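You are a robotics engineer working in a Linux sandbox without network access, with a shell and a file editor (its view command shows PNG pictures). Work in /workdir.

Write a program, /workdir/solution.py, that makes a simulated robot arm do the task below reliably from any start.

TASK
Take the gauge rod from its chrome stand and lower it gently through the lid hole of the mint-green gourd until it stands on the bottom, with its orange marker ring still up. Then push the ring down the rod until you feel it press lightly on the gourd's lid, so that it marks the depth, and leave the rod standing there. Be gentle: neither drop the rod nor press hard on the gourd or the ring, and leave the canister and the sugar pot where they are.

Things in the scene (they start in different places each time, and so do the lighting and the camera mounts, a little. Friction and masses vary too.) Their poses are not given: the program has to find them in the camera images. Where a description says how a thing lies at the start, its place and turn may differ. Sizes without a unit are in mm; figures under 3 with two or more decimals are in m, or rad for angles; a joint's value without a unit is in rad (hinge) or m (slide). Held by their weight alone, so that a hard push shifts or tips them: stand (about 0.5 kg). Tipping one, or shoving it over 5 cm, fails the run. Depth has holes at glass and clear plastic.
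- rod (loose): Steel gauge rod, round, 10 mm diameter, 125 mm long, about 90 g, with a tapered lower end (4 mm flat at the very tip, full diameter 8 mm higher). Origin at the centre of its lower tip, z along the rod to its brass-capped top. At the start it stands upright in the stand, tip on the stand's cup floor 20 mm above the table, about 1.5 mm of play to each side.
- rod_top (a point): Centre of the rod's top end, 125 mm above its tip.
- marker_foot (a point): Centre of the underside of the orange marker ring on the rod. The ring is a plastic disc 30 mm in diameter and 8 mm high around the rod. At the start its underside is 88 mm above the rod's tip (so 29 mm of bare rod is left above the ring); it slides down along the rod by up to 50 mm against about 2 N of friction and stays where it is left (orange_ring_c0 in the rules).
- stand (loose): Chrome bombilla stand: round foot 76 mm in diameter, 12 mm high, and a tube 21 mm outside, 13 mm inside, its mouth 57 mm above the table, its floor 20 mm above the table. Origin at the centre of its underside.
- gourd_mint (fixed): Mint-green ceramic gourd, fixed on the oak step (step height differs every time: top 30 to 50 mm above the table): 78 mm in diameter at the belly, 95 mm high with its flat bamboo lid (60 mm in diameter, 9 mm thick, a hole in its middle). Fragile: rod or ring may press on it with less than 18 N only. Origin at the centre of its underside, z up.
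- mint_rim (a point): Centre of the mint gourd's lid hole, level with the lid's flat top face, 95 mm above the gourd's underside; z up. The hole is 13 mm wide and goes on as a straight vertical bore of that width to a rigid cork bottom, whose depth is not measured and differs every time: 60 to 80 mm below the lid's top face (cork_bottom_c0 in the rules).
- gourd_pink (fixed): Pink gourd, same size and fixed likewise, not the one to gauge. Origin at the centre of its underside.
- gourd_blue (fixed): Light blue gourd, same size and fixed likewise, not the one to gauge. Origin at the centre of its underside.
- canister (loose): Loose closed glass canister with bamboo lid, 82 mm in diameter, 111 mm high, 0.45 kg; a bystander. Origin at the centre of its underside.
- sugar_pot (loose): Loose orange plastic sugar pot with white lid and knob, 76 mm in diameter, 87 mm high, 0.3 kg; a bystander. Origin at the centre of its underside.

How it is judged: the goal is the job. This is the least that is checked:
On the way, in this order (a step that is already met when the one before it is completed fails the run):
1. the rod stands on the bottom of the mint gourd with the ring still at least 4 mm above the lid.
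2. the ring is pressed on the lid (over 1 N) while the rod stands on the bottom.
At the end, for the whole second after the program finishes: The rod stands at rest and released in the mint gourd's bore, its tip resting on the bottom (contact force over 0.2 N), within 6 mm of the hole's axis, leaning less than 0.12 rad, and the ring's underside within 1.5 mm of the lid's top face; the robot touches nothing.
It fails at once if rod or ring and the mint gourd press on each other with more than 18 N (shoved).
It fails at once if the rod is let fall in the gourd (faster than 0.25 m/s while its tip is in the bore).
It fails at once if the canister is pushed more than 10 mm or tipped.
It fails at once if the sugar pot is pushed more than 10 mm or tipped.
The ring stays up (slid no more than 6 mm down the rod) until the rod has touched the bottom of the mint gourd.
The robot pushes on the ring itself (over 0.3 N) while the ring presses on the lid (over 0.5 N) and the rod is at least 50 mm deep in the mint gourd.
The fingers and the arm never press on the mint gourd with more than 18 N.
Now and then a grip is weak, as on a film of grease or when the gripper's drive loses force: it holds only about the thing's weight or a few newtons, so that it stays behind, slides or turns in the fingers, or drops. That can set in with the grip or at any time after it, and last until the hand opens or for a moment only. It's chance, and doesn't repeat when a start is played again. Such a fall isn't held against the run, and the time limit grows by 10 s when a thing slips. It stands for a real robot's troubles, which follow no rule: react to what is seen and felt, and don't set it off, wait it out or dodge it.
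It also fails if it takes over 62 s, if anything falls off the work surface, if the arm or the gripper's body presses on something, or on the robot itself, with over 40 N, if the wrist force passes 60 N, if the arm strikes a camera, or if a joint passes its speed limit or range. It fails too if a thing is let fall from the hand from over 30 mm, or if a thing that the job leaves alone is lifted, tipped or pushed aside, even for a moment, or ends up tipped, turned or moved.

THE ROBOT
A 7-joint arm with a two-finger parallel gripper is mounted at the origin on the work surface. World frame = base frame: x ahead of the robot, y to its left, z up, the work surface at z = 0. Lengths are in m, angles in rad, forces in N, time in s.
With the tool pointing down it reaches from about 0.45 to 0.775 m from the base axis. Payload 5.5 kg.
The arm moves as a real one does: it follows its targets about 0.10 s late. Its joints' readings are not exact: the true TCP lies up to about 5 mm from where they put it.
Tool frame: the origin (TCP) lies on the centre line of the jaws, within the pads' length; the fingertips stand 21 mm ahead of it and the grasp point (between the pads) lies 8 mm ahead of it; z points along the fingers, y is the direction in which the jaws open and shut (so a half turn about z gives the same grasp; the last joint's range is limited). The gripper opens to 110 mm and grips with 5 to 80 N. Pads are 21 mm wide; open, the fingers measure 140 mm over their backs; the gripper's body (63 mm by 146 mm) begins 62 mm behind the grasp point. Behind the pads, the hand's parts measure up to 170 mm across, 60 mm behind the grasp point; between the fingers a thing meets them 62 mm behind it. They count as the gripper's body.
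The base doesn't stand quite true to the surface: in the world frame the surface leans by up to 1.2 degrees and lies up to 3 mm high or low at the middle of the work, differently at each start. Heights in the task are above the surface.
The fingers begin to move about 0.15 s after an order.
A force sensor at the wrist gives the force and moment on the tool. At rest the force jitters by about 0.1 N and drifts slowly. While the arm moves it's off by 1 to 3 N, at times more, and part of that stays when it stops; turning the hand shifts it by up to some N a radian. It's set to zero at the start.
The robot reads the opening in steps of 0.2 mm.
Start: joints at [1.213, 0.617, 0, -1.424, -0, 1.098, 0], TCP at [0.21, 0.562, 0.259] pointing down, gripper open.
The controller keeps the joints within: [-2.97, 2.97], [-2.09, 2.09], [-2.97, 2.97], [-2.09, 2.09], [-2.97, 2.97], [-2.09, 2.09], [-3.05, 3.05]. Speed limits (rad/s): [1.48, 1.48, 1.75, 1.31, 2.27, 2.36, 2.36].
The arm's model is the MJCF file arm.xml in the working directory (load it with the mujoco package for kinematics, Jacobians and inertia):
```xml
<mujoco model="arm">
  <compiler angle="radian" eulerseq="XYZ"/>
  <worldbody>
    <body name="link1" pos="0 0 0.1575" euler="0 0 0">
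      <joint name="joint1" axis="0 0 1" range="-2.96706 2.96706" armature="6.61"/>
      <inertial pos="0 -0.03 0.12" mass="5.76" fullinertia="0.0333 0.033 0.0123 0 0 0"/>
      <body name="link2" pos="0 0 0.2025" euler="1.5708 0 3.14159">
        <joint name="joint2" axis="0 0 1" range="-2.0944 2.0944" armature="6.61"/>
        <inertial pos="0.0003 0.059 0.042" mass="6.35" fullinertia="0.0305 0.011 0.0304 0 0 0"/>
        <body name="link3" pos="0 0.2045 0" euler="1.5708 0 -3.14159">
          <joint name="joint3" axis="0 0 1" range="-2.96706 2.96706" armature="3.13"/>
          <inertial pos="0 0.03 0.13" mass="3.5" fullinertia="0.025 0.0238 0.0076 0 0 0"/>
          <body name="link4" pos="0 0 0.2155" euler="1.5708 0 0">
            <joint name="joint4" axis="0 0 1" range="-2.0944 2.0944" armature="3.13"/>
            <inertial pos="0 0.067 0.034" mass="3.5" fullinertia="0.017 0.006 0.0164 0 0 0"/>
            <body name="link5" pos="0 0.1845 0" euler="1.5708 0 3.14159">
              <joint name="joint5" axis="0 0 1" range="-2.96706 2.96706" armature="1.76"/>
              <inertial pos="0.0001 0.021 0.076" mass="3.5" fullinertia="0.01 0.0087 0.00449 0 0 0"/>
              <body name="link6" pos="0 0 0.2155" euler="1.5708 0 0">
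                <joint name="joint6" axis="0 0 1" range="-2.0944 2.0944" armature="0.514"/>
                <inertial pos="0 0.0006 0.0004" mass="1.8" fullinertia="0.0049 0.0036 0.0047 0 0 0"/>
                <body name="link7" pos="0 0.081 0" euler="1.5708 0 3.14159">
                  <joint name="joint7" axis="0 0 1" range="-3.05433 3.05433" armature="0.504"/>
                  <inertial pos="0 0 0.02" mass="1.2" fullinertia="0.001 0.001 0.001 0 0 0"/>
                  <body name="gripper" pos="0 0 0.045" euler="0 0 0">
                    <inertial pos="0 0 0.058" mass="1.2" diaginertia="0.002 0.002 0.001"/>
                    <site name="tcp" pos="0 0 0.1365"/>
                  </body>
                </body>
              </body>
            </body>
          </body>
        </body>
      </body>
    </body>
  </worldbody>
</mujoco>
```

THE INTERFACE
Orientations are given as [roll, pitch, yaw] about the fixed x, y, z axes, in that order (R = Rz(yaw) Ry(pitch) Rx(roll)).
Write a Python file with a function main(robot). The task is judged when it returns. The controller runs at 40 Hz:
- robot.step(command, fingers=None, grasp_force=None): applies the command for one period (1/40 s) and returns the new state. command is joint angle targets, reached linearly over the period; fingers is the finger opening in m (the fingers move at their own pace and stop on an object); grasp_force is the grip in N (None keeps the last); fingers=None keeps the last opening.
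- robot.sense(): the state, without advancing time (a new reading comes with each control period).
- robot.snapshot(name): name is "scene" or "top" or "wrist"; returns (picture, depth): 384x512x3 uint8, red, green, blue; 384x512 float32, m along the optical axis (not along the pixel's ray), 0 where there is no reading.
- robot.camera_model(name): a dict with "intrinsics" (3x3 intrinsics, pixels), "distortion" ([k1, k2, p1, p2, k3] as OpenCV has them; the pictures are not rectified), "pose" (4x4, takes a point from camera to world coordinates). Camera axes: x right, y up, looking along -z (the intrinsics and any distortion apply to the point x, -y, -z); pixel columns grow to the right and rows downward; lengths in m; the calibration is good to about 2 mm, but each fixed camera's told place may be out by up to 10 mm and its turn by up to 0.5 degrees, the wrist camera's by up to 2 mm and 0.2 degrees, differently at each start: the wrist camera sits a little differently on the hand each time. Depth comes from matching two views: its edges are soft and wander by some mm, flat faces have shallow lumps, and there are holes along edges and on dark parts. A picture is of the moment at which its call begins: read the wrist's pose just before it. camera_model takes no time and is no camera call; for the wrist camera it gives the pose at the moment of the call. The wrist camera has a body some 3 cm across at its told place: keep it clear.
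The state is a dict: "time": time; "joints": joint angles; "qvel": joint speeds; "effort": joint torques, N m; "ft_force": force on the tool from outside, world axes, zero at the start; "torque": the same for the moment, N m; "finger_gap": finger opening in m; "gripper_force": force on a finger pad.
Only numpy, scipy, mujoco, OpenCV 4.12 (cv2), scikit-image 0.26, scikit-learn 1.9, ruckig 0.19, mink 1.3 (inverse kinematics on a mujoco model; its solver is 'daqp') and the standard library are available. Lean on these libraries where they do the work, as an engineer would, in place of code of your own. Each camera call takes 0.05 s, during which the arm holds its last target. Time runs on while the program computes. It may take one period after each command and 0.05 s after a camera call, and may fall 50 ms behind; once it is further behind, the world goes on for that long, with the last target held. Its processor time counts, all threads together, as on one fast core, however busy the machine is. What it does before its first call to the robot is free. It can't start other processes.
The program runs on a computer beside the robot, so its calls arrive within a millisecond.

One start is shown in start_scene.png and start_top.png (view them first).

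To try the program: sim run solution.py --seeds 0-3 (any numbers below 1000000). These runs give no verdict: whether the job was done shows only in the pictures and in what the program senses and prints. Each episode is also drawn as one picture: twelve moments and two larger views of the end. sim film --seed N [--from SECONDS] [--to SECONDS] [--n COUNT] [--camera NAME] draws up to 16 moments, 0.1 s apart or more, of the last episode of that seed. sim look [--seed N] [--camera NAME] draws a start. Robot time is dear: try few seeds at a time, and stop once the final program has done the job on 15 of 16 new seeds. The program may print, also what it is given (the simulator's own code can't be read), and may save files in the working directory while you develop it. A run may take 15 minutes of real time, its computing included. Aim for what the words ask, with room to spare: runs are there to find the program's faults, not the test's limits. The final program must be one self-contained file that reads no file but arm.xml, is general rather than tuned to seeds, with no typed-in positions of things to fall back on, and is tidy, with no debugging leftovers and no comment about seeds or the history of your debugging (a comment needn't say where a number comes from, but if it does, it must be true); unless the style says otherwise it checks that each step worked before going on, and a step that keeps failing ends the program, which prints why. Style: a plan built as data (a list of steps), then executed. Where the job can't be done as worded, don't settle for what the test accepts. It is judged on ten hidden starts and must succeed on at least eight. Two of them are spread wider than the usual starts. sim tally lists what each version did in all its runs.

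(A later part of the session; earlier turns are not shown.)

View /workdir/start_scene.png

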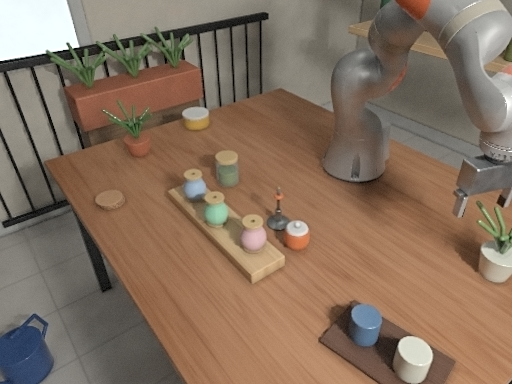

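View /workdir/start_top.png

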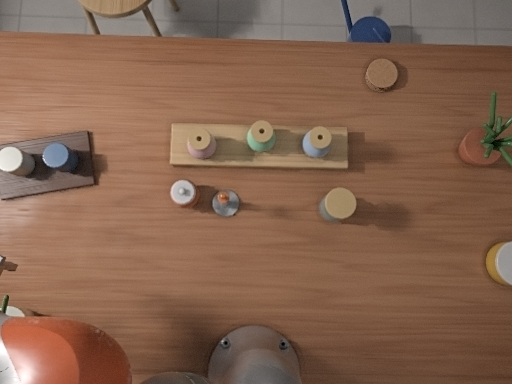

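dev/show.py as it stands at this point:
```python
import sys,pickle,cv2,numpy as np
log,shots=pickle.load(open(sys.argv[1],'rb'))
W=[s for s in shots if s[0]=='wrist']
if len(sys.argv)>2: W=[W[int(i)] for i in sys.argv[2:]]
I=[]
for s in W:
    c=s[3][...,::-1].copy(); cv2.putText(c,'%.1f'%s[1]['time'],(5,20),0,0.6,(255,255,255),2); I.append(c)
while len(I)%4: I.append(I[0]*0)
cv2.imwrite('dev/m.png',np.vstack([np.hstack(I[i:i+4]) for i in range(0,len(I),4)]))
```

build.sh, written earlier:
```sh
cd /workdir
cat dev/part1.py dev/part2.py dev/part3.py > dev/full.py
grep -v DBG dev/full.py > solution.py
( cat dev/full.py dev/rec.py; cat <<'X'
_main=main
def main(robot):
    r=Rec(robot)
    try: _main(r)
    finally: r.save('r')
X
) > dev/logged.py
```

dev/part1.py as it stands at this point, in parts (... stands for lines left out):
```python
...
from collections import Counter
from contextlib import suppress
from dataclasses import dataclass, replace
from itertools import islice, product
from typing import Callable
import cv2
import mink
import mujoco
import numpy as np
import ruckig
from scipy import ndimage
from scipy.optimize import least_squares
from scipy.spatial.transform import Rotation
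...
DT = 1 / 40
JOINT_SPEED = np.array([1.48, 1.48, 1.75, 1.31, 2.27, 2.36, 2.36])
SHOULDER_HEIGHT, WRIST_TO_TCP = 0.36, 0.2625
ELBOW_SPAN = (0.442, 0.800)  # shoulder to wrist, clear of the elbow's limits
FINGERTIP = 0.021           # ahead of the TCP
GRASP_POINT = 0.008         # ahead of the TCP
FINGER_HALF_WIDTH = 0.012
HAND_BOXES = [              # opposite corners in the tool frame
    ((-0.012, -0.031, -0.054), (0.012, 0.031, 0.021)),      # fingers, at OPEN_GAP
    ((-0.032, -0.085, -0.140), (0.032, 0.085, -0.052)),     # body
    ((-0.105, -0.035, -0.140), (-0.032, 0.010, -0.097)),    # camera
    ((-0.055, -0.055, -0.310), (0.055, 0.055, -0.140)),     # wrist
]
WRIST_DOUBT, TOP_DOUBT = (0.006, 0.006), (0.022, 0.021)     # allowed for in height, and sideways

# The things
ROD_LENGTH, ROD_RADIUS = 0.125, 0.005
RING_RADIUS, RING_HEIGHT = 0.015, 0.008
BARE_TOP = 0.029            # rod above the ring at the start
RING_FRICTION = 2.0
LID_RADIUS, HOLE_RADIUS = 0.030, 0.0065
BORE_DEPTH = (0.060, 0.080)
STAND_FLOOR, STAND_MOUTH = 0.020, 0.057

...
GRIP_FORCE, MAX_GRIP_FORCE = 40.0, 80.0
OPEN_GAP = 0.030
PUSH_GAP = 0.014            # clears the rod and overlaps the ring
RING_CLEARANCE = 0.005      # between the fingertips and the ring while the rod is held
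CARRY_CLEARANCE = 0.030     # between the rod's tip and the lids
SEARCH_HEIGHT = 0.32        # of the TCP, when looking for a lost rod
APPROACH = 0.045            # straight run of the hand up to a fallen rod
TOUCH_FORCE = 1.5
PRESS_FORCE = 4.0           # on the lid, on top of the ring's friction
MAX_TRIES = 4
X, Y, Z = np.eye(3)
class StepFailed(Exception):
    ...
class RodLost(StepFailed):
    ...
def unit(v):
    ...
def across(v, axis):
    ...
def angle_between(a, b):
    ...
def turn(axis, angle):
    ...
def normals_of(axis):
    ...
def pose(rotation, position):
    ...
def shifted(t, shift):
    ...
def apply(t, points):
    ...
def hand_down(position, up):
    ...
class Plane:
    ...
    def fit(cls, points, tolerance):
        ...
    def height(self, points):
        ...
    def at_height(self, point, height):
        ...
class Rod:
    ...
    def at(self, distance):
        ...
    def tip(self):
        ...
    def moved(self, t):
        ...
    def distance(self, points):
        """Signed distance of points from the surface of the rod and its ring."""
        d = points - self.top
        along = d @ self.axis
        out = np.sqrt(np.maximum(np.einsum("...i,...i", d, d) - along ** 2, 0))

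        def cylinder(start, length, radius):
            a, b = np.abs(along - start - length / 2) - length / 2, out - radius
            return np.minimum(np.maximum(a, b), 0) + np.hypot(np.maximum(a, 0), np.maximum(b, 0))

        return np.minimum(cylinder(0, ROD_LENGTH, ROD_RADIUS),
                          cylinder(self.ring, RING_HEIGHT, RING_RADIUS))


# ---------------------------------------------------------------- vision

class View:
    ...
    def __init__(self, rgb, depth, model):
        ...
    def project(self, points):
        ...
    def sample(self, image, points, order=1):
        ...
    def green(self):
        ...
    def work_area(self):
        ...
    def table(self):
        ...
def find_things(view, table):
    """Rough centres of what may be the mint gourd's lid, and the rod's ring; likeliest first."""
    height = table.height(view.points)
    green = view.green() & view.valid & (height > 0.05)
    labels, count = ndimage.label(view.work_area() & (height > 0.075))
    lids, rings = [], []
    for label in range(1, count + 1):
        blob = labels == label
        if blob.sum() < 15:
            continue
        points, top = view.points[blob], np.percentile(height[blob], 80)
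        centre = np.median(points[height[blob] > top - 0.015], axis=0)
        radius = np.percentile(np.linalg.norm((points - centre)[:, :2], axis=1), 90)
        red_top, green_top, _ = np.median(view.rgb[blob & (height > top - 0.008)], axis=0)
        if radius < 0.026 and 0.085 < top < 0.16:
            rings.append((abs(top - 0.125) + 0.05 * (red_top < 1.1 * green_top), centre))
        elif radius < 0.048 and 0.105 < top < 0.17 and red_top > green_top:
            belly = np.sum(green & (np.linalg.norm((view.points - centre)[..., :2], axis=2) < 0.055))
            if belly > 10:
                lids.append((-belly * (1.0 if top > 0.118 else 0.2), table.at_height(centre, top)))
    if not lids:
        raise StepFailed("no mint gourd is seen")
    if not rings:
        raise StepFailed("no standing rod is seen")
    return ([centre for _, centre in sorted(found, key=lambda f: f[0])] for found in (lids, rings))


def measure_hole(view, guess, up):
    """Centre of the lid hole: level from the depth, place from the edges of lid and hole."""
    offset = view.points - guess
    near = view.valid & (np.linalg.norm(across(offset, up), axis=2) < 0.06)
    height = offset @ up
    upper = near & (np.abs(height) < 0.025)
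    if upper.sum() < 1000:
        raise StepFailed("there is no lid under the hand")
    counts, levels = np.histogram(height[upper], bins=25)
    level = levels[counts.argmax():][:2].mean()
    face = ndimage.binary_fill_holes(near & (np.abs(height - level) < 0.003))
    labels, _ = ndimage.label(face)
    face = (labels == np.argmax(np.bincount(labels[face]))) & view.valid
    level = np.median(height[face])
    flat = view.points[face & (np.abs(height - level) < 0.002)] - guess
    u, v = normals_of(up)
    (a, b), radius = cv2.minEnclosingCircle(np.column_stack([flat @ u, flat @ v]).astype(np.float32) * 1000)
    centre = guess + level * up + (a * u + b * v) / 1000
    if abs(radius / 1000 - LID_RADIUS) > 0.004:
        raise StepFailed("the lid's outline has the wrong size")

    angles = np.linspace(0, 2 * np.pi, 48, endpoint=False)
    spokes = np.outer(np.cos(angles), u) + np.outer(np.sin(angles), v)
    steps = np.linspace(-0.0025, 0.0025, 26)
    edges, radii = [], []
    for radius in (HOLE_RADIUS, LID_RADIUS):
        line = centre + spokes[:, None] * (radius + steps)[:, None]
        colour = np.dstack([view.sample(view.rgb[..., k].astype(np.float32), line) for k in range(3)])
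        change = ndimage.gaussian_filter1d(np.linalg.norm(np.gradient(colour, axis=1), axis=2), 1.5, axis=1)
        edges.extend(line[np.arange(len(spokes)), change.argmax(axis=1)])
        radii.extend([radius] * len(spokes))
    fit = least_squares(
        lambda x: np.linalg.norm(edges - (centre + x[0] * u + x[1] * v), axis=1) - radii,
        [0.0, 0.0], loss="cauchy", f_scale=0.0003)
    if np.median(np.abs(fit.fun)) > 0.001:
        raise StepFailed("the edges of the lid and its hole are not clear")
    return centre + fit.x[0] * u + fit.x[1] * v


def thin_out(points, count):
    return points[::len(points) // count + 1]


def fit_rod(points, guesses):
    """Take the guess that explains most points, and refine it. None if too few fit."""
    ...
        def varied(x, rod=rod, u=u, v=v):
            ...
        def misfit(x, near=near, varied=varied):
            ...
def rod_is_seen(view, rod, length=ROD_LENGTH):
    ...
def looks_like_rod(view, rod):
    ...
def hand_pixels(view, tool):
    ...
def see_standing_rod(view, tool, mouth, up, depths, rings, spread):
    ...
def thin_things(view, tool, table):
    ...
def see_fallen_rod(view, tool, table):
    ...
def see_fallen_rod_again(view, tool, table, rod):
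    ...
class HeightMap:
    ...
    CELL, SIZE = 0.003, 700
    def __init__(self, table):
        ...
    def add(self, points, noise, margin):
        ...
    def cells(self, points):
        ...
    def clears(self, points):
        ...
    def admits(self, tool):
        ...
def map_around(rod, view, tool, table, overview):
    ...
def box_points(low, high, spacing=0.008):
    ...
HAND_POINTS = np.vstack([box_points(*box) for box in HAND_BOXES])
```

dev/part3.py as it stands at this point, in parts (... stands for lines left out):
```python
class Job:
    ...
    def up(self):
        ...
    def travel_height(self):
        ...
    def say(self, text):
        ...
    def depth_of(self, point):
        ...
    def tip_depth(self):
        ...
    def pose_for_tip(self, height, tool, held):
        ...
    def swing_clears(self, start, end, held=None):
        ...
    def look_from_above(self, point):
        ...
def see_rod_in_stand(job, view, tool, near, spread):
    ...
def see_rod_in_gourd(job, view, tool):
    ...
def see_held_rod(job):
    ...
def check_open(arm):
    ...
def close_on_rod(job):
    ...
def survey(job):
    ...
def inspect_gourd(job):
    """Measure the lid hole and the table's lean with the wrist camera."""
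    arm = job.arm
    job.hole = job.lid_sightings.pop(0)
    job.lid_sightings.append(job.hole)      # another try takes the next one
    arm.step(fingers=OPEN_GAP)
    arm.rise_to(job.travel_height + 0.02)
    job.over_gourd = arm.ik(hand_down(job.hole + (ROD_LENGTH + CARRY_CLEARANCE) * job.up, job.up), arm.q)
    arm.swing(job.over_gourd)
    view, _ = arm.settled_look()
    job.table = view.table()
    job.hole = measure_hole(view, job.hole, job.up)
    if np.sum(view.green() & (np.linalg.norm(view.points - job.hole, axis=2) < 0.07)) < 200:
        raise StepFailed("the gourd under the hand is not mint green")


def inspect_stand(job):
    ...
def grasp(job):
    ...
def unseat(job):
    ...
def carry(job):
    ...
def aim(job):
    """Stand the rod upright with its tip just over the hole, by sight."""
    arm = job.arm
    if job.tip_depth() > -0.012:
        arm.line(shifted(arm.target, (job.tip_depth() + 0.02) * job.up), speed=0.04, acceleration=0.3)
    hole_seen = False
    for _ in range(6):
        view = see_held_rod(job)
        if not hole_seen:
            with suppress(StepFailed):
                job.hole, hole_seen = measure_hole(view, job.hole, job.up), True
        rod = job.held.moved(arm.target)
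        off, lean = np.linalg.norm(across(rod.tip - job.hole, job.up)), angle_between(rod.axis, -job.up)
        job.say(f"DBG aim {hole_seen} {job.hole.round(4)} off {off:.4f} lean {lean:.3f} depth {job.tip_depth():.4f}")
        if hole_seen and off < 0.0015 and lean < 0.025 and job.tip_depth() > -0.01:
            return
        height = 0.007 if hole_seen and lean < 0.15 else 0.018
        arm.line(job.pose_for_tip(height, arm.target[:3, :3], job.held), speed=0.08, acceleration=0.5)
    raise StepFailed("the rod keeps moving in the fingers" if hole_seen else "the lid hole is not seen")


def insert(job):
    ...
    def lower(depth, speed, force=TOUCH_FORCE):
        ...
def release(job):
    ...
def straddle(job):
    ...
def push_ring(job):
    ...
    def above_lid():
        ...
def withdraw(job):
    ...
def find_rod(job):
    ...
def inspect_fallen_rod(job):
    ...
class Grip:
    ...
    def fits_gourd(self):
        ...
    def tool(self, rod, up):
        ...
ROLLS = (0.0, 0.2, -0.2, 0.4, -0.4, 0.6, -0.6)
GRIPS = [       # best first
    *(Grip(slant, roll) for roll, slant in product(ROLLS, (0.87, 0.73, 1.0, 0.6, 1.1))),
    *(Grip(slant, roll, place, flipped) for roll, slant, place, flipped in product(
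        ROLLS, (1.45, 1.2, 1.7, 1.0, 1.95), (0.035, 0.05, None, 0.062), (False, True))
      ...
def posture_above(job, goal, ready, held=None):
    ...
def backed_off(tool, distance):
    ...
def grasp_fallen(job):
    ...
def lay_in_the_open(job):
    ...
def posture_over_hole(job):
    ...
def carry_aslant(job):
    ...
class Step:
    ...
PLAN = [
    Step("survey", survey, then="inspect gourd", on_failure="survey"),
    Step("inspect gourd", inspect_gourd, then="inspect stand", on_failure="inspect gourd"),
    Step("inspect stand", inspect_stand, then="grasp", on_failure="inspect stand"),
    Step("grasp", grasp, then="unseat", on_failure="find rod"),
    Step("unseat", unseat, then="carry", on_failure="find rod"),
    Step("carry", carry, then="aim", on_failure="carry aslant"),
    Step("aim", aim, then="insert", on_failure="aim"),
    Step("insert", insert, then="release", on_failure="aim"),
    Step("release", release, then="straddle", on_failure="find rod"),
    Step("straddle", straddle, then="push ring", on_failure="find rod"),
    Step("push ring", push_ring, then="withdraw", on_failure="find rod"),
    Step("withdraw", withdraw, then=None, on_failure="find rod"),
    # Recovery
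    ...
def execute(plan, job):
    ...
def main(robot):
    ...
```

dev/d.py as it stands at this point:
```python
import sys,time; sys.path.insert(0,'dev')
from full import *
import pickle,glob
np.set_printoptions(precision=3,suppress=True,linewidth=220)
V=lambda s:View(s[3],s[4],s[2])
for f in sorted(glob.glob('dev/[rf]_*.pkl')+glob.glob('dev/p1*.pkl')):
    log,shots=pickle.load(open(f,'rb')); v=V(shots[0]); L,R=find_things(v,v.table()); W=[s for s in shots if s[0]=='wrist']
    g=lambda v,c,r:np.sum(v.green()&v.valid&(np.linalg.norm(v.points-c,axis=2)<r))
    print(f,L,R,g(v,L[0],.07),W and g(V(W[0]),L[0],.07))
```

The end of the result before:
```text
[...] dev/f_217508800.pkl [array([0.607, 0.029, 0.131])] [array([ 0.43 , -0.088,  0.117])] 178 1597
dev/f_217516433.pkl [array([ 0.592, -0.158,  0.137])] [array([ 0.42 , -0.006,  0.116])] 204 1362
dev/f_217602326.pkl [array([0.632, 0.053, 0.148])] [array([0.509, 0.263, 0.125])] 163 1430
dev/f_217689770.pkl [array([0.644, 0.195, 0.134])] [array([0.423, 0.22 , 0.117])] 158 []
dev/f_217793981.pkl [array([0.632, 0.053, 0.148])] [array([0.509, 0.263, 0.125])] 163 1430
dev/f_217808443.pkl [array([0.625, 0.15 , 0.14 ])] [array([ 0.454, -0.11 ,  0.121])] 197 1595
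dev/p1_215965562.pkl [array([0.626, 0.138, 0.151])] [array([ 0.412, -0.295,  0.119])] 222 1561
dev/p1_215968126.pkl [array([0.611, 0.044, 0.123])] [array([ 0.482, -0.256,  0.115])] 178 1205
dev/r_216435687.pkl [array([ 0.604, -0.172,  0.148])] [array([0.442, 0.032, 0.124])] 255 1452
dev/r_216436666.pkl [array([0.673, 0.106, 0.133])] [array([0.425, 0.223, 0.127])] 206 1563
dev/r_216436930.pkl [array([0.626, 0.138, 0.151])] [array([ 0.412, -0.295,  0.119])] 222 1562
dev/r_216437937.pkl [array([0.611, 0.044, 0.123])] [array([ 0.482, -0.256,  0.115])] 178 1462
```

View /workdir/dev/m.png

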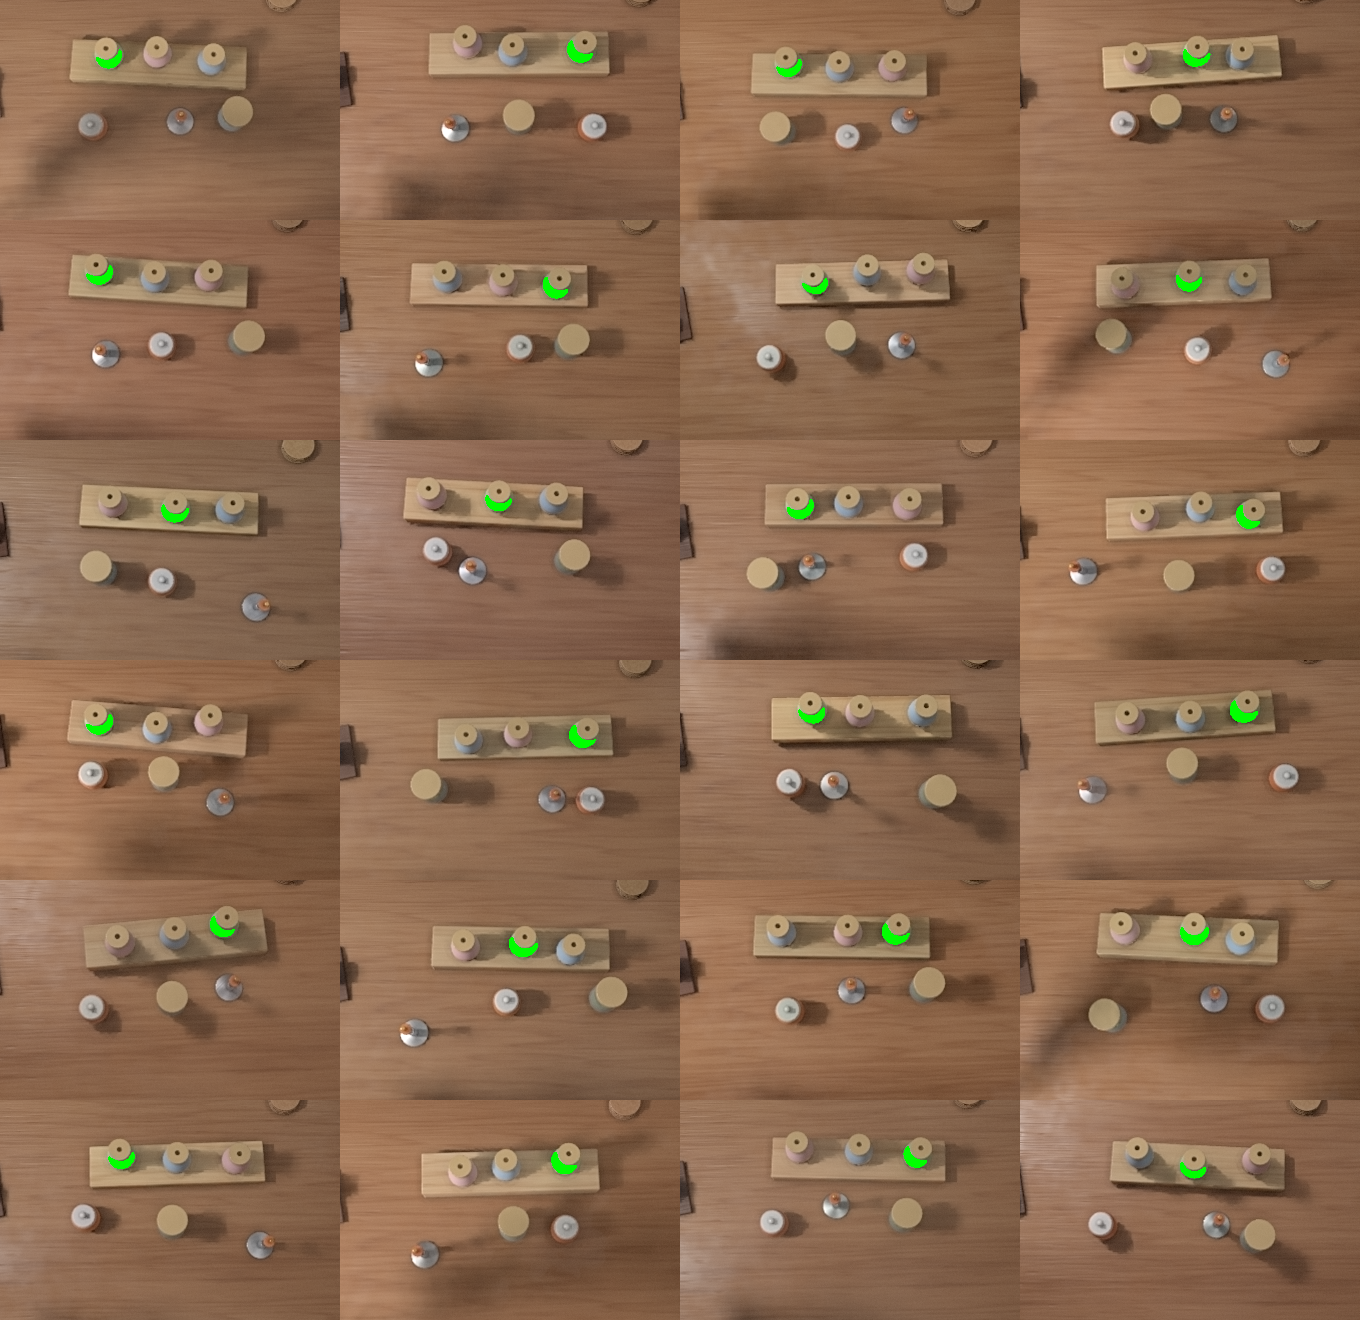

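```bash
cd /workdir; sed -i 's/(height > 0.075))/(height > 0.097))/; s/radius < 0.026 and 0.085 < top < 0.16/radius < 0.024 and top < 0.16/' dev/part1.py; sh dev/build.sh; python dev/d.py; echo "2.35 2.5 0.3" > dev/inject.txt; sim run dev/faulty.py --seeds 2,5,8
```

```text
dev/f_217248561.pkl [array([ 0.592, -0.158,  0.137])] [array([ 0.421, -0.006,  0.117])] 203 1369
dev/f_217262555.pkl [array([0.633, 0.053, 0.148])] [array([0.509, 0.263, 0.125])] 162 1431
dev/f_217325398.pkl [array([0.607, 0.029, 0.131])] [array([ 0.429, -0.088,  0.117])] 176 1596
dev/f_217508800.pkl [array([0.607, 0.029, 0.131])] [array([ 0.429, -0.088,  0.117])] 176 1596
dev/f_217516433.pkl [array([ 0.592, -0.158,  0.137])] [array([ 0.421, -0.006,  0.117])] 203 1361
dev/f_217602326.pkl [array([0.633, 0.053, 0.148])] [array([0.509, 0.263, 0.125])] 162 1430
dev/f_217689770.pkl [array([0.644, 0.195, 0.134])] [array([0.423, 0.22 , 0.119])] 158 []
dev/f_217793981.pkl [array([0.633, 0.053, 0.148])] [array([0.509, 0.263, 0.125])] 162 1430
dev/f_217808443.pkl [array([0.625, 0.15 , 0.141])] [array([ 0.455, -0.109,  0.122])] 197 1594
dev/p1_215965562.pkl [array([0.626, 0.138, 0.151])] [array([ 0.412, -0.295,  0.119])] 221 1561
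dev/p1_215968126.pkl [array([0.611, 0.044, 0.123])] [array([ 0.482, -0.256,  0.115])] 178 1203
dev/r_216435687.pkl [array([ 0.604, -0.172,  0.148])] [array([0.442, 0.032, 0.124])] 254 1451
dev/r_216436666.pkl [array([0.673, 0.106, 0.133])] [array([0.425, 0.222, 0.128])] 206 1562
dev/r_216436930.pkl [array([0.626, 0.138, 0.151])] [array([ 0.412, -0.295,  0.119])] 221 1562
dev/r_216437937.pkl [array([0.611, 0.044, 0.123])] [array([ 0.482, -0.256,  0.115])] 178 1458
seed 2: ran (19.96 s, 0.23 s of it while the program computed)
  peaks (forces smoothed over 0.04 s; joint_speed as a share of its limit): {'wrist_N': 5.55, 'joint_speed': 0.7}
  printed:
      0.0 s  survey
      0.0 s  inspect gourd
      2.2 s  inspect stand
      4.5 s  DBG rod [ 0.404 -0.305  0.143] hole [0.617 0.135 0.146]
      4.5 s  grasp
      6.2 s  unseat
      7.0 s  DBG held [-0.0001 -0.001  -0.0035] [0.    0.002 1.   ] ring 0.0292 gf 40.0
      7.0 s  carry
    INJECT 8.5
     10.3 s  carry failed: the rod slipped out of the fingers
     10.3 s  find rod
     12.1 s  inspect fallen rod
     12.8 s  DBG fallen [ 0.531 -0.071  0.021] [-0.47 -0.87 -0.14] ring 0.0357
     12.8 s  grasp fallen rod
     12.8 s  grasp fallen rod failed: the hand cannot get at the fallen rod
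     12.8 s  find rod
     13.9 s  inspect fallen rod
     14.6 s  DBG fallen [ 0.53  -0.072  0.021] [-0.46 -0.87 -0.15] ring 0.0346
     14.6 s  grasp fallen rod
     14.6 s  grasp fallen rod failed: the hand cannot get at the fallen rod
     14.6 s  find rod
     15.7 s  inspect fallen rod
     16.8 s  DBG fallen [ 0.531 -0.071  0.021] [-0.47 -0.87 -0.15] ring 0.0361
     16.8 s  grasp fallen rod
     16.8 s  grasp fallen rod failed: the hand cannot get at the fallen rod
     16.8 s  find rod
     17.8 s  inspect fallen rod
     18.5 s  DBG fallen [ 0.531 -0.071  0.021] [-0.47 -0.87 -0.14] ring 0.0352
     18.5 s  grasp fallen rod
     18.5 s  grasp fallen rod failed: the hand cannot get at the fallen rod
     18.5 s  giving up: 'grasp fallen rod' failed 4 times
    saved dev/f_218121685.pkl
seed 5: ran (36.2 s)
  peaks (forces smoothed over 0.04 s; joint_speed as a share of its limit): {'wrist_N': 5.55, 'joint_speed': 0.7}
  printed:
      0.0 s  survey
      0.0 s  inspect gourd
      2.1 s  inspect stand
      3.6 s  DBG rod [0.38  0.267 0.151] hole [0.63 0.19 0.14]
      3.6 s  grasp
      5.3 s  unseat
      6.1 s  DBG held [-0.0004 -0.001  -0.0032] [ 0.001 -0.002  1.   ] ring 0.0291 gf 40.0
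      6.1 s  carry
    INJECT 7.6
      8.6 s  carry failed: the rod slipped out of the fingers
      8.6 s  find rod
     10.2 s  inspect fallen rod
     11.2 s  DBG fallen [0.48  0.104 0.023] [-0.03  0.99 -0.11] ring 0.0377
     11.2 s  grasp fallen rod
     11.2 s  DBG Grip(slant=1.1, roll=0.0, below_ring=None, flipped=False) q [-0.01  0.35  0.05 -1.78  0.4   1.05 -1.78]
     14.3 s  DBG refit [-0.0021  0.0059  0.0014] ring 0.0361
     19.2 s  carry aslant
     19.4 s  DBG held [ 0.0167 -0.0011  0.0053] [-0.89   0.     0.456] ring 0.0371 gf 40.0
     19.4 s  DBG over [ 0.07  0.56 -0.07 -1.93  1.88  0.8   0.73]
     21.6 s  aim
     21.9 s  DBG held [ 0.0169 -0.0012  0.0053] [-0.892  0.001  0.453] ring 0.0372 gf 40.0
     21.9 s  DBG aim True [0.6369 0.2025 0.1385] off 0.0145 lean 0.004 depth -0.0323
     22.8 s  DBG held [ 0.0158 -0.0013  0.0058] [-0.892  0.001  0.453] ring 0.0360 gf 40.0
     22.8 s  DBG aim True [0.6369 0.2025 0.1385] off 0.0001 lean 0.000 depth -0.0058
     22.8 s  insert
     24.5 s  DBG held [ 0.0158 -0.0012  0.0058] [-0.892  0.     0.453] ring 0.0360 gf 40.0
     24.5 s  insert failed: the rod stopped -2 mm deep, short of the bottom
     24.5 s  aim
     25.4 s  DBG held [ 0.0165 -0.0013  0.0054] [-0.891  0.002  0.454] ring 0.0371 gf 40.0
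     25.4 s  DBG aim True [0.6364 0.2019 0.1386] off 0.0008 lean 0.001 depth -0.0208
     26.2 s  DBG held [ 0.0157 -0.0015  0.0058] [-0.891  0.005  0.453] ring 0.0363 gf 40.0
     26.2 s  DBG aim True [0.6364 0.2019 0.1386] off 0.0002 lean 0.003 depth -0.0061
     26.2 s  insert
     27.9 s  DBG held [ 0.0157 -0.0016  0.0058] [-0.892  0.005  0.453] ring 0.0363 gf 40.0
     27.9 s  insert failed: the rod stopped -2 mm deep, short of the bottom
     27.9 s  aim
     28.9 s  DBG held [ 0.0161 -0.0014  0.0056] [-0.891  0.001  0.453] ring 0.0365 gf 40.0
     28.9 s  DBG aim True [0.6363 0.2021 0.1386] off 0.0001 lean 0.001 depth -0.0205
     29.7 s  DBG held [ 0.0155 -0.0014  0.0059] [-0.891  0.002  0.454] ring 0.0360 gf 40.0
     29.7 s  DBG aim True [0.6363 0.2021 0.1386] off 0.0001 lean 0.001 depth -0.0063
     29.7 s  insert
     31.5 s  DBG held [ 0.0156 -0.0014  0.0059] [-0.892  0.002  0.453] ring 0.0359 gf 40.0
     31.5 s  insert failed: the rod stopped -2 mm deep, short of the bottom
     31.5 s  aim
     32.5 s  DBG held [ 0.0169 -0.0014  0.0052] [-0.891  0.002  0.453] ring 0.0374 gf 40.0
     32.5 s  DBG aim True [0.6363 0.2025 0.1386] off 0.0005 lean 0.001 depth -0.0215
     33.2 s  DBG held [ 0.0154 -0.0013  0.006 ] [-0.892  0.002  0.453] ring 0.0360 gf 40.0
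     33.2 s  DBG aim True [0.6363 0.2025 0.1386] off 0.0000 lean 0.001 depth -0.0053
     33.2 s  insert
     34.9 s  DBG held [ 0.0154 -0.0013  0.006 ] [-0.892  0.002  0.453] ring 0.0360 gf 40.0
     34.9 s  insert failed: the rod stopped -2 mm deep, short of the bottom
     34.9 s  giving up: 'insert' failed 4 times
    saved dev/f_218164193.pkl
seed 8: ran (37.53 s)
  peaks (forces smoothed over 0.04 s; joint_speed as a share of its limit): {'wrist_N': 5.58, 'joint_speed': 0.7}
  printed:
      0.0 s  survey
      0.0 s  inspect gourd
      2.0 s  inspect stand
      3.7 s  DBG rod [0.345 0.303 0.148] hole [0.599 0.185 0.134]
      3.7 s  grasp
      5.3 s  unseat
      6.1 s  DBG held [-0.0007 -0.     -0.0035] [0.002 0.002 1.   ] ring 0.0293 gf 40.0
      6.1 s  carry
    INJECT 7.7
      8.7 s  carry failed: the rod slipped out of the fingers
      8.7 s  find rod
     10.2 s  inspect fallen rod
     12.0 s  DBG fallen [0.463 0.133 0.022] [-0.2   0.97 -0.13] ring 0.0364
     12.0 s  grasp fallen rod
     12.0 s  DBG Grip(slant=1.1, roll=0.0, below_ring=None, flipped=False) q [ 0.03  0.36  0.09 -1.78  0.35  1.07 -1.84]
     15.1 s  DBG refit [-0.0015  0.0048  0.0007] ring 0.0339
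     19.9 s  carry aslant
     20.2 s  DBG held [0.0156 0.     0.006 ] [-0.89  -0.003  0.455] ring 0.0356 gf 40.0
     20.2 s  DBG over [ 0.1   0.51 -0.11 -2.02  1.91  0.81  0.68]
     22.4 s  aim
     22.6 s  DBG held [ 0.0169 -0.0001  0.0053] [-0.892 -0.002  0.452] ring 0.0373 gf 40.0
     22.6 s  DBG aim True [0.6082 0.1974 0.1328] off 0.0159 lean 0.004 depth -0.0324
     23.6 s  DBG held [0.0157 0.     0.0059] [-0.892 -0.003  0.453] ring 0.0360 gf 40.0
     23.6 s  DBG aim True [0.6082 0.1974 0.1328] off 0.0001 lean 0.001 depth -0.0057
     23.6 s  insert
     25.2 s  DBG held [0.0158 0.     0.0059] [-0.892 -0.002  0.451] ring 0.0360 gf 40.0
     25.2 s  insert failed: the rod stopped -2 mm deep, short of the bottom
     25.2 s  aim
     26.2 s  DBG held [0.0162 0.     0.0056] [-0.891 -0.003  0.453] ring 0.0366 gf 40.0
     26.2 s  DBG aim True [0.6095 0.1975 0.1329] off 0.0013 lean 0.002 depth -0.0204
     26.9 s  DBG held [ 0.0154 -0.      0.0061] [-0.892 -0.002  0.452] ring 0.0355 gf 40.0
     26.9 s  DBG aim True [0.6095 0.1975 0.1329] off 0.0002 lean 0.002 depth -0.0061
     26.9 s  insert
     28.7 s  DBG held [0.0153 0.0001 0.0061] [-0.892 -0.005  0.451] ring 0.0355 gf 40.0
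     28.7 s  insert failed: the rod stopped -2 mm deep, short of the bottom
     28.7 s  aim
     29.7 s  DBG held [ 0.0162 -0.      0.0056] [-0.892 -0.002  0.453] ring 0.0366 gf 40.0
     29.7 s  DBG aim False [0.6095 0.1975 0.1329] off 0.0001 lean 0.001 depth -0.0210
     30.2 s  DBG held [ 0.0159 -0.0001  0.0058] [-0.892 -0.002  0.452] ring 0.0362 gf 40.0
     30.2 s  DBG aim True [0.6074 0.1945 0.1329] off 0.0035 lean 0.001 depth -0.0177
     30.9 s  DBG held [0.0161 0.     0.0056] [-0.891 -0.004  0.453] ring 0.0362 gf 40.0
     30.9 s  DBG aim True [0.6074 0.1945 0.1329] off 0.0002 lean 0.002 depth -0.0073
     30.9 s  insert
     32.8 s  DBG held [0.0161 0.     0.0058] [-0.892 -0.002  0.451] ring 0.0363 gf 40.0
     32.8 s  insert failed: the rod stopped -2 mm deep, short of the bottom
     32.8 s  aim
     33.8 s  DBG held [ 0.0167 -0.      0.0053] [-0.892 -0.003  0.453] ring 0.0370 gf 40.0
     33.8 s  DBG aim True [0.607  0.195  0.1329] off 0.0005 lean 0.002 depth -0.0207
     34.5 s  DBG held [ 0.0163 -0.      0.0056] [-0.892 -0.003  0.453] ring 0.0365 gf 40.0
     34.5 s  DBG aim True [0.607  0.195  0.1329] off 0.0000 lean 0.000 depth -0.0065
     34.5 s  insert
     36.2 s  DBG held [ 0.0179 -0.      0.0048] [-0.892 -0.002  0.452] ring 0.0383 gf 40.0
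     36.2 s  insert failed: the rod stopped -4 mm deep, short of the bottom
     36.2 s  giving up: 'insert' failed 4 times
    saved dev/f_218169593.pkl
seed 2 drawn, picture: /workdir/pics/film_24_2.png
seed 5 drawn, picture: /workdir/pics/film_24_5.png
seed 8 drawn, picture: /workdir/pics/film_24_8.png
3 run
```

```bash
cd /workdir; python dev/show.py dev/f_218164193.pkl 6 7 8 9 10 11 12 13
```

View /workdir/dev/m.png

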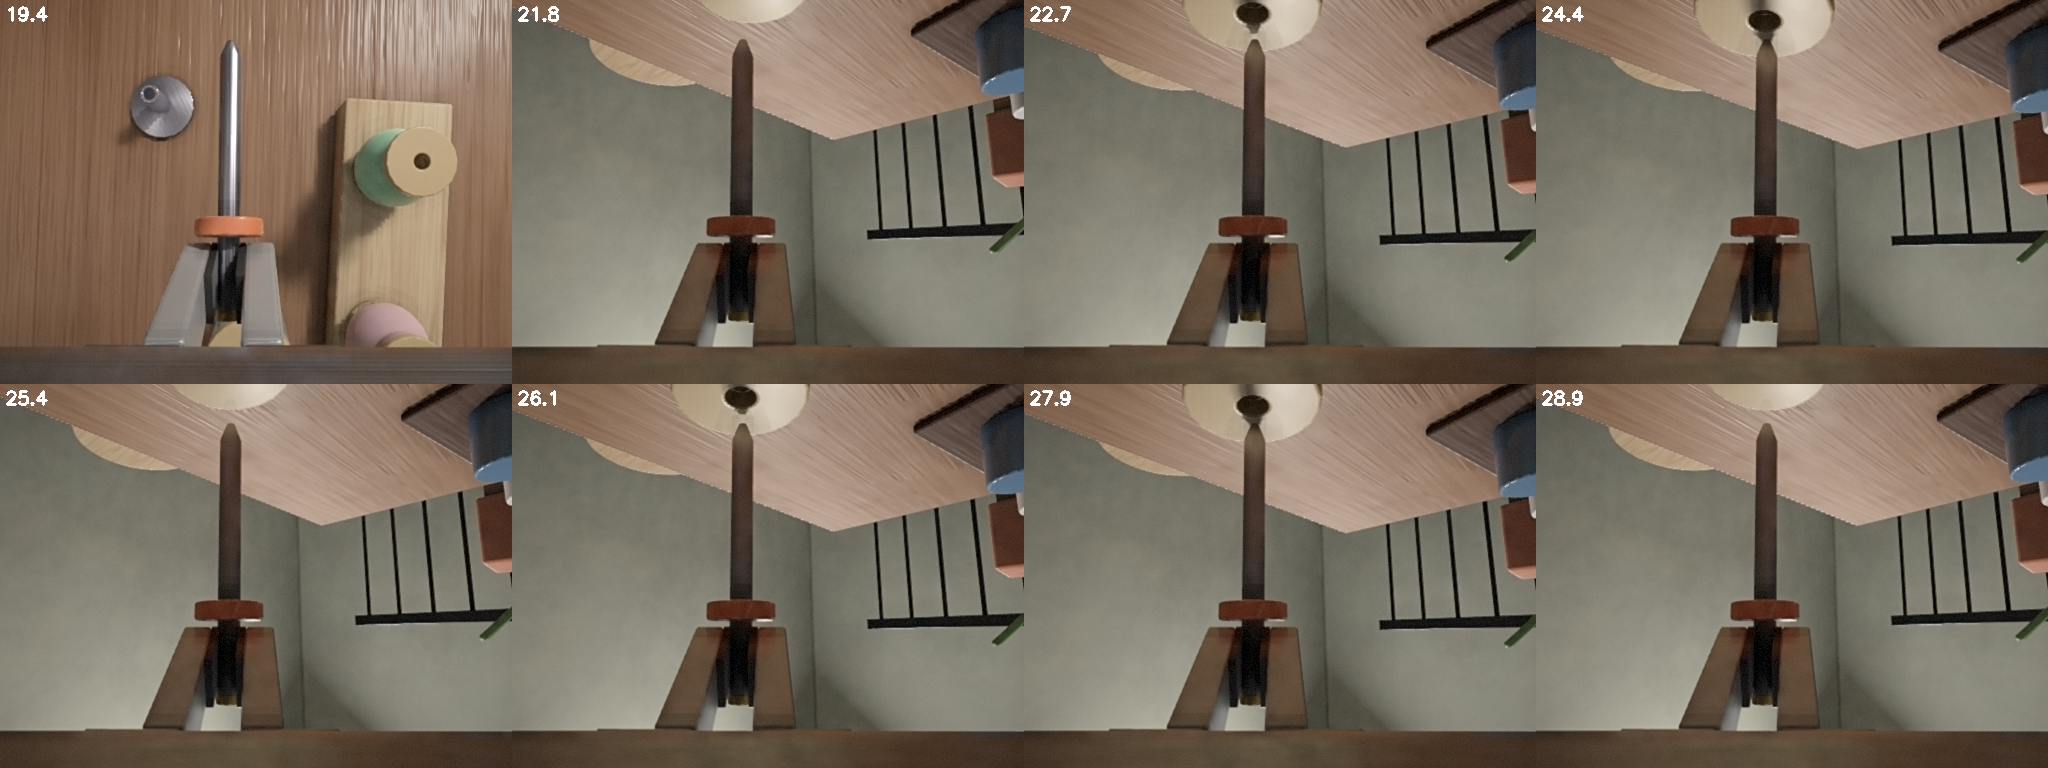

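```bash
cd /workdir; python - <<'E'
def rep(s,a,b):
    assert s.count(a)==1,(s.count(a),a); return s.replace(a,b)
s=open('dev/part1.py').read()
a=s.index("def measure_hole"); b=s.index("def thin_out")
s=s[:a]+'''def fit_centre(points, radii, start, up, noise):
    """The common centre, level with `start`, of points at known radii; and their misses."""
    basis = np.array(normals_of(up))
    fit = least_squares(lambda x: np.linalg.norm(across(points - start, up) - x @ basis, axis=1) - radii,
                        np.zeros(2), loss="cauchy", f_scale=noise)
    return start + fit.x @ basis, np.abs(fit.fun)


def measure_hole(view, guess, up):
    """Centre of the lid hole: roughly from the lid's depth outline, finely from colour edges."""
    offset = view.points - guess
    near = view.valid & (np.linalg.norm(across(offset, up), axis=2) < 0.06)
    height = offset @ up
    upper = near & (np.abs(height) < 0.025)
    if upper.sum() < 1000:
        raise StepFailed("there is no lid under the hand")
    counts, levels = np.histogram(height[upper], bins=25)
    level = levels[counts.argmax():][:2].mean()
    labels, _ = ndimage.label(ndimage.binary_fill_holes(near & (np.abs(height - level) < 0.003)))
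    face = labels == 1 + np.argmax(np.bincount(labels.ravel())[1:])
    level = np.median(height[face & view.valid])
    outline = view.points[face & view.valid & ~ndimage.binary_erosion(face, border_value=1)]
    centre = guess + level * up
    for noise in (0.01, 0.001):
        centre, _ = fit_centre(outline, LID_RADIUS, centre, up, noise)

    u, v = normals_of(up)
    angles = np.linspace(0, 2 * np.pi, 48, endpoint=False)
    spokes = np.outer(np.cos(angles), u) + np.outer(np.sin(angles), v)
    edges, radii = [], []
    for radius in (HOLE_RADIUS, LID_RADIUS):
        lines = centre + spokes[:, None] * (radius + np.linspace(-0.0025, 0.0025, 26))[:, None]
        lines = lines[view.sample(np.ones_like(view.depth), lines).min(axis=1) > 0.5]
        if len(lines) < 16:
            raise StepFailed("too little of the lid is in the picture")
        colour = np.dstack([view.sample(view.rgb[..., k].astype(np.float32), lines) for k in range(3)])
        change = ndimage.gaussian_filter1d(np.linalg.norm(np.gradient(colour, axis=1), axis=2), 1.5, axis=1)
        edges.extend(lines[np.arange(len(lines)), change.argmax(axis=1)])
        radii.extend([radius] * len(lines))
    centre, misses = fit_centre(np.array(edges), np.array(radii), centre, up, 0.0003)
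    inside, outside = (np.median(view.sample(view.rgb[..., 0], centre + r * spokes)) for r in (0.003, 0.011))
    if np.median(misses) > 0.001 or inside > 0.85 * outside:
        raise StepFailed("the lid's hole is not clearly seen")
    return centre


'''+s[b:]
s=rep(s,"cylinder(0, ROD_LENGTH, ROD_RADIUS),","cylinder(0, ROD_LENGTH, shaft_radius),")
s=rep(s,"        return np.minimum(cylinder(0","        shaft_radius = np.interp(along, [ROD_LENGTH - TAPER_LENGTH, ROD_LENGTH], [ROD_RADIUS, TIP_RADIUS])\n        return np.minimum(cylinder(0")
s=rep(s,"RING_RADIUS, RING_HEIGHT =","TAPER_LENGTH, TIP_RADIUS = 0.008, 0.002\nRING_RADIUS, RING_HEIGHT =")
open('dev/part1.py','w').write(s)
s=open('dev/part3.py').read()
s=rep(s,"height = 0.007 if hole_seen and lean < 0.15 else 0.018","height = 0.007 if lean < 0.15 else 0.018")
open('dev/part3.py','w').write(s)
E
sh dev/build.sh; cat > dev/e.py <<'E'
import sys,time; sys.path.insert(0,'dev')
from full import *
import pickle,glob
np.set_printoptions(precision=1,suppress=True,linewidth=220)
V=lambda s:View(s[3],s[4],s[2])
for f in sorted(glob.glob('dev/[rf]_*.pkl')):
    log,shots=pickle.load(open(f,'rb')); v=V(shots[0]); L,R=find_things(v,v.table()); W=[s for s in shots if s[0]=='wrist']
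    if not W: continue
    w=V(W[0]); up=w.table().up; h=measure_hole(w,L[0],up); out=[]
    for d in ([.015,0,0],[0,-.015,.008],[-.012,.012,-.008]): out.append(np.linalg.norm(measure_hole(w,L[0]+d,up)-h)*1e3)
    print(f,(h-L[0])*1e3,np.array(out),end=' ')
    for s in (W[7:13] if '2181' in f and '121685' not in f else W[4:6] if 'r_' in f else []):
        try: print((measure_hole(V(s),h,up)-h)*1e3,end=' ')
        except StepFailed as e: print(str(e)[:14],end=' | ')
    print()
E
python dev/e.py
```

```text
dev/f_217248561.pkl [ 8.3 -3.6  1.4] [0.  0.1 0. ] 
dev/f_217262555.pkl [ -4.4 -10.9  -4.3] [0.3 0.1 0. ] 
dev/f_217325398.pkl [ 2.5 -5.1  4.1] [0.1 0.1 0. ] 
dev/f_217508800.pkl [ 2.5 -5.1  4.1] [0.1 0.  0. ] 
dev/f_217516433.pkl [ 8.4 -3.8  1.4] [0.  0.4 0.1] 
dev/f_217602326.pkl [ -4.5 -10.9  -4.3] [0.3 0.  0.1] 
dev/f_217793981.pkl [ -4.5 -10.9  -4.3] [0.3 0.  0.1] 
dev/f_217808443.pkl [  3.3 -10.6   3.8] [0. 0. 0.] 
dev/f_218121685.pkl [-8.4 -3.6 -5. ] [0.1 0.1 0.1] 
dev/f_218164193.pkl [5.2 0.7 5.5] [0.  0.1 0.1] too little of  | [-4.1  1.2 -2.1] [-4.1  1.2 -2.1] too little of  | [-4.2  1.1 -2.1] [-4.3  1.3 -2.1] 
dev/f_218169593.pkl [-0.6  4.8 -0.9] [0.  0.1 0.1] there is no li | [-2.1  3.4 -0.2] too little of  | [-1.   0.8 -0.9] [-0.9  0.4 -1. ] too little of  | 
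dev/r_216435687.pkl [ 1.1  1.4 -3.1] [0. 0. 0.] [ 0.4 -0.4  0. ] [ 0.9 -0.5  0.1] 
dev/r_216436666.pkl [-5.6 -1.4  1.1] [0.  0.  0.1] [-0.1 -0.   0. ] [0.9 0.1 0. ] 
dev/r_216436930.pkl [-8.4 -3.6 -5. ] [0. 0. 0.] [-0.5  0.5 -0. ] [0.1 0.4 0.1] 
dev/r_216437937.pkl [ 10.5 -13.    6.5] [0.5 0.4 0.3] [-0.1 -0.3  0. ] [ 0.1 -0.3  0. ]
```

```bash
cd /workdir; python - <<'E'
s=open('dev/part3.py').read()
a="""                job.hole, hole_seen = measure_hole(view, job.hole, job.up), True
"""
assert a in s
s=s.replace(a,"""                hole = measure_hole(view, job.hole, job.up)
                job.hole, hole_seen = hole, np.linalg.norm(hole - job.hole) < 0.002
""").replace("hole_seen","hole_confirmed").replace("the lid hole is not seen","the hole's place cannot be confirmed")
open('dev/part3.py','w').write(s)
E
sh dev/build.sh; sim run dev/faulty.py --seeds 5,8
```

```text
seed 5: ran (58.96 s, 0.06 s of it while the program computed)
  peaks (forces smoothed over 0.04 s; joint_speed as a share of its limit): {'wrist_N': 13.04, 'joint_speed': 0.7}
  printed:
      0.0 s  survey
      0.0 s  inspect gourd
      2.1 s  inspect stand
      3.6 s  DBG rod [0.38  0.267 0.151] hole [0.631 0.19  0.14 ]
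      3.6 s  grasp
      5.3 s  unseat
      6.1 s  DBG held [-0.0004 -0.001  -0.0032] [ 0.001 -0.002  1.   ] ring 0.0291 gf 40.0
      6.1 s  carry
    INJECT 7.575
      8.6 s  carry failed: the rod slipped out of the fingers
      8.6 s  find rod
     10.2 s  inspect fallen rod
     11.0 s  DBG fallen [0.559 0.135 0.023] [-0.68  0.72 -0.12] ring 0.0341
     11.0 s  grasp fallen rod
     11.0 s  DBG Grip(slant=1.45, roll=0.0, below_ring=0.05, flipped=False) q [ 0.26  0.45  0.15 -1.6  -0.07  1.09 -1.9 ]
     14.2 s  DBG refit [-0.0028  0.0043  0.0003] ring 0.0340
     19.0 s  lay rod in the open
     19.0 s  DBG lay [0.4  0.42 0.  ] 2.3 [ 0.68  0.47  0.26 -1.58 -0.13  1.1  -2.13]
     20.2 s  DBG held [ 0.0835 -0.0009  0.0059] [-0.993 -0.003  0.119] ring 0.0340 gf 40.0
     23.1 s  inspect fallen rod
     26.9 s  DBG fallen [0.443 0.413 0.028] [-0.99  0.05 -0.13] ring 0.0339
     26.9 s  grasp fallen rod
     26.9 s  DBG Grip(slant=0.87, roll=0.0, below_ring=None, flipped=False) q [ 0.38  0.96  0.5  -0.9   0.01  1.74 -2.33]
     30.4 s  DBG refit [-0.0059  0.0008  0.0019] ring 0.0336
     35.2 s  carry aslant
     35.5 s  DBG held [ 0.0121 -0.001   0.0038] [-0.762 -0.002  0.647] ring 0.0336 gf 40.0
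     35.5 s  DBG over [-0.02  0.7  -0.03 -1.46  1.02  1.15  1.13]
     38.2 s  aim
     38.5 s  DBG held [ 0.012  -0.0013  0.0038] [-0.765  0.001  0.645] ring 0.0336 gf 40.0
     38.5 s  DBG aim False [0.6257 0.1887 0.1377] off 0.0049 lean 0.005 depth -0.0327
     39.4 s  DBG held [ 0.0118 -0.0013  0.004 ] [-0.764  0.001  0.645] ring 0.0334 gf 40.0
     39.4 s  DBG aim True [0.6257 0.1889 0.1377] off 0.0002 lean 0.001 depth -0.0067
     39.4 s  insert
     43.5 s  DBG held [ 0.0119 -0.0013  0.0039] [-0.764  0.001  0.645] ring 0.0335 gf 40.0
     48.7 s  DBG held [ 0.0116 -0.0016  0.0037] [-0.756  0.005  0.654] ring 0.0333 gf 40.0
     48.7 s  the rod stands on the bottom, 76.6 mm deep
     48.7 s  release
     51.6 s  straddle
     53.5 s  the ring is 9.8 mm above the lid
     53.5 s  push ring
     55.8 s  DBG above 0.0034
     55.8 s  the ring presses on the lid with about 3.8 N
     55.8 s  withdraw
     57.6 s  the ring lies on the lid (gap seen: 0.6 mm)
     57.6 s  done
    saved dev/f_218387403.pkl
seed 8: ran (22.42 s)
  peaks (forces smoothed over 0.04 s; joint_speed as a share of its limit): {'wrist_N': 7.56, 'joint_speed': 0.7}
  printed:
      0.0 s  survey
      0.0 s  inspect gourd
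      2.0 s  inspect stand
      3.7 s  DBG rod [0.345 0.303 0.148] hole [0.599 0.185 0.134]
      3.7 s  grasp
      5.3 s  unseat
      6.1 s  DBG held [-0.0007 -0.     -0.0035] [0.002 0.002 1.   ] ring 0.0293 gf 40.0
      6.1 s  carry
      8.7 s  aim
      8.9 s  DBG held [-0.0005  0.0001 -0.0008] [ 0.002 -0.003  1.   ] ring 0.0292 gf 80.0
      8.9 s  DBG aim True [0.5991 0.1853 0.1339] off 0.0009 lean 0.004 depth -0.0273
    INJECT 9.275
      9.7 s  aim failed: the rod cannot be made out in the fingers
      9.7 s  aim
     10.6 s  aim failed: the rod slipped out of the fingers
     10.6 s  find rod
     12.8 s  release
     13.3 s  straddle
     15.0 s  the ring is 13.9 mm above the lid
     15.0 s  push ring
     19.2 s  DBG above -0.0006
     19.2 s  the ring presses on the lid with about 4.0 N
     19.2 s  withdraw
     21.1 s  the ring lies on the lid (gap seen: 0.2 mm)
     21.1 s  done
    saved dev/f_218315941.pkl
seed 5 drawn, picture: /workdir/pics/film_26_5.png
seed 8 drawn, picture: /workdir/pics/film_26_8.png
2 run
```

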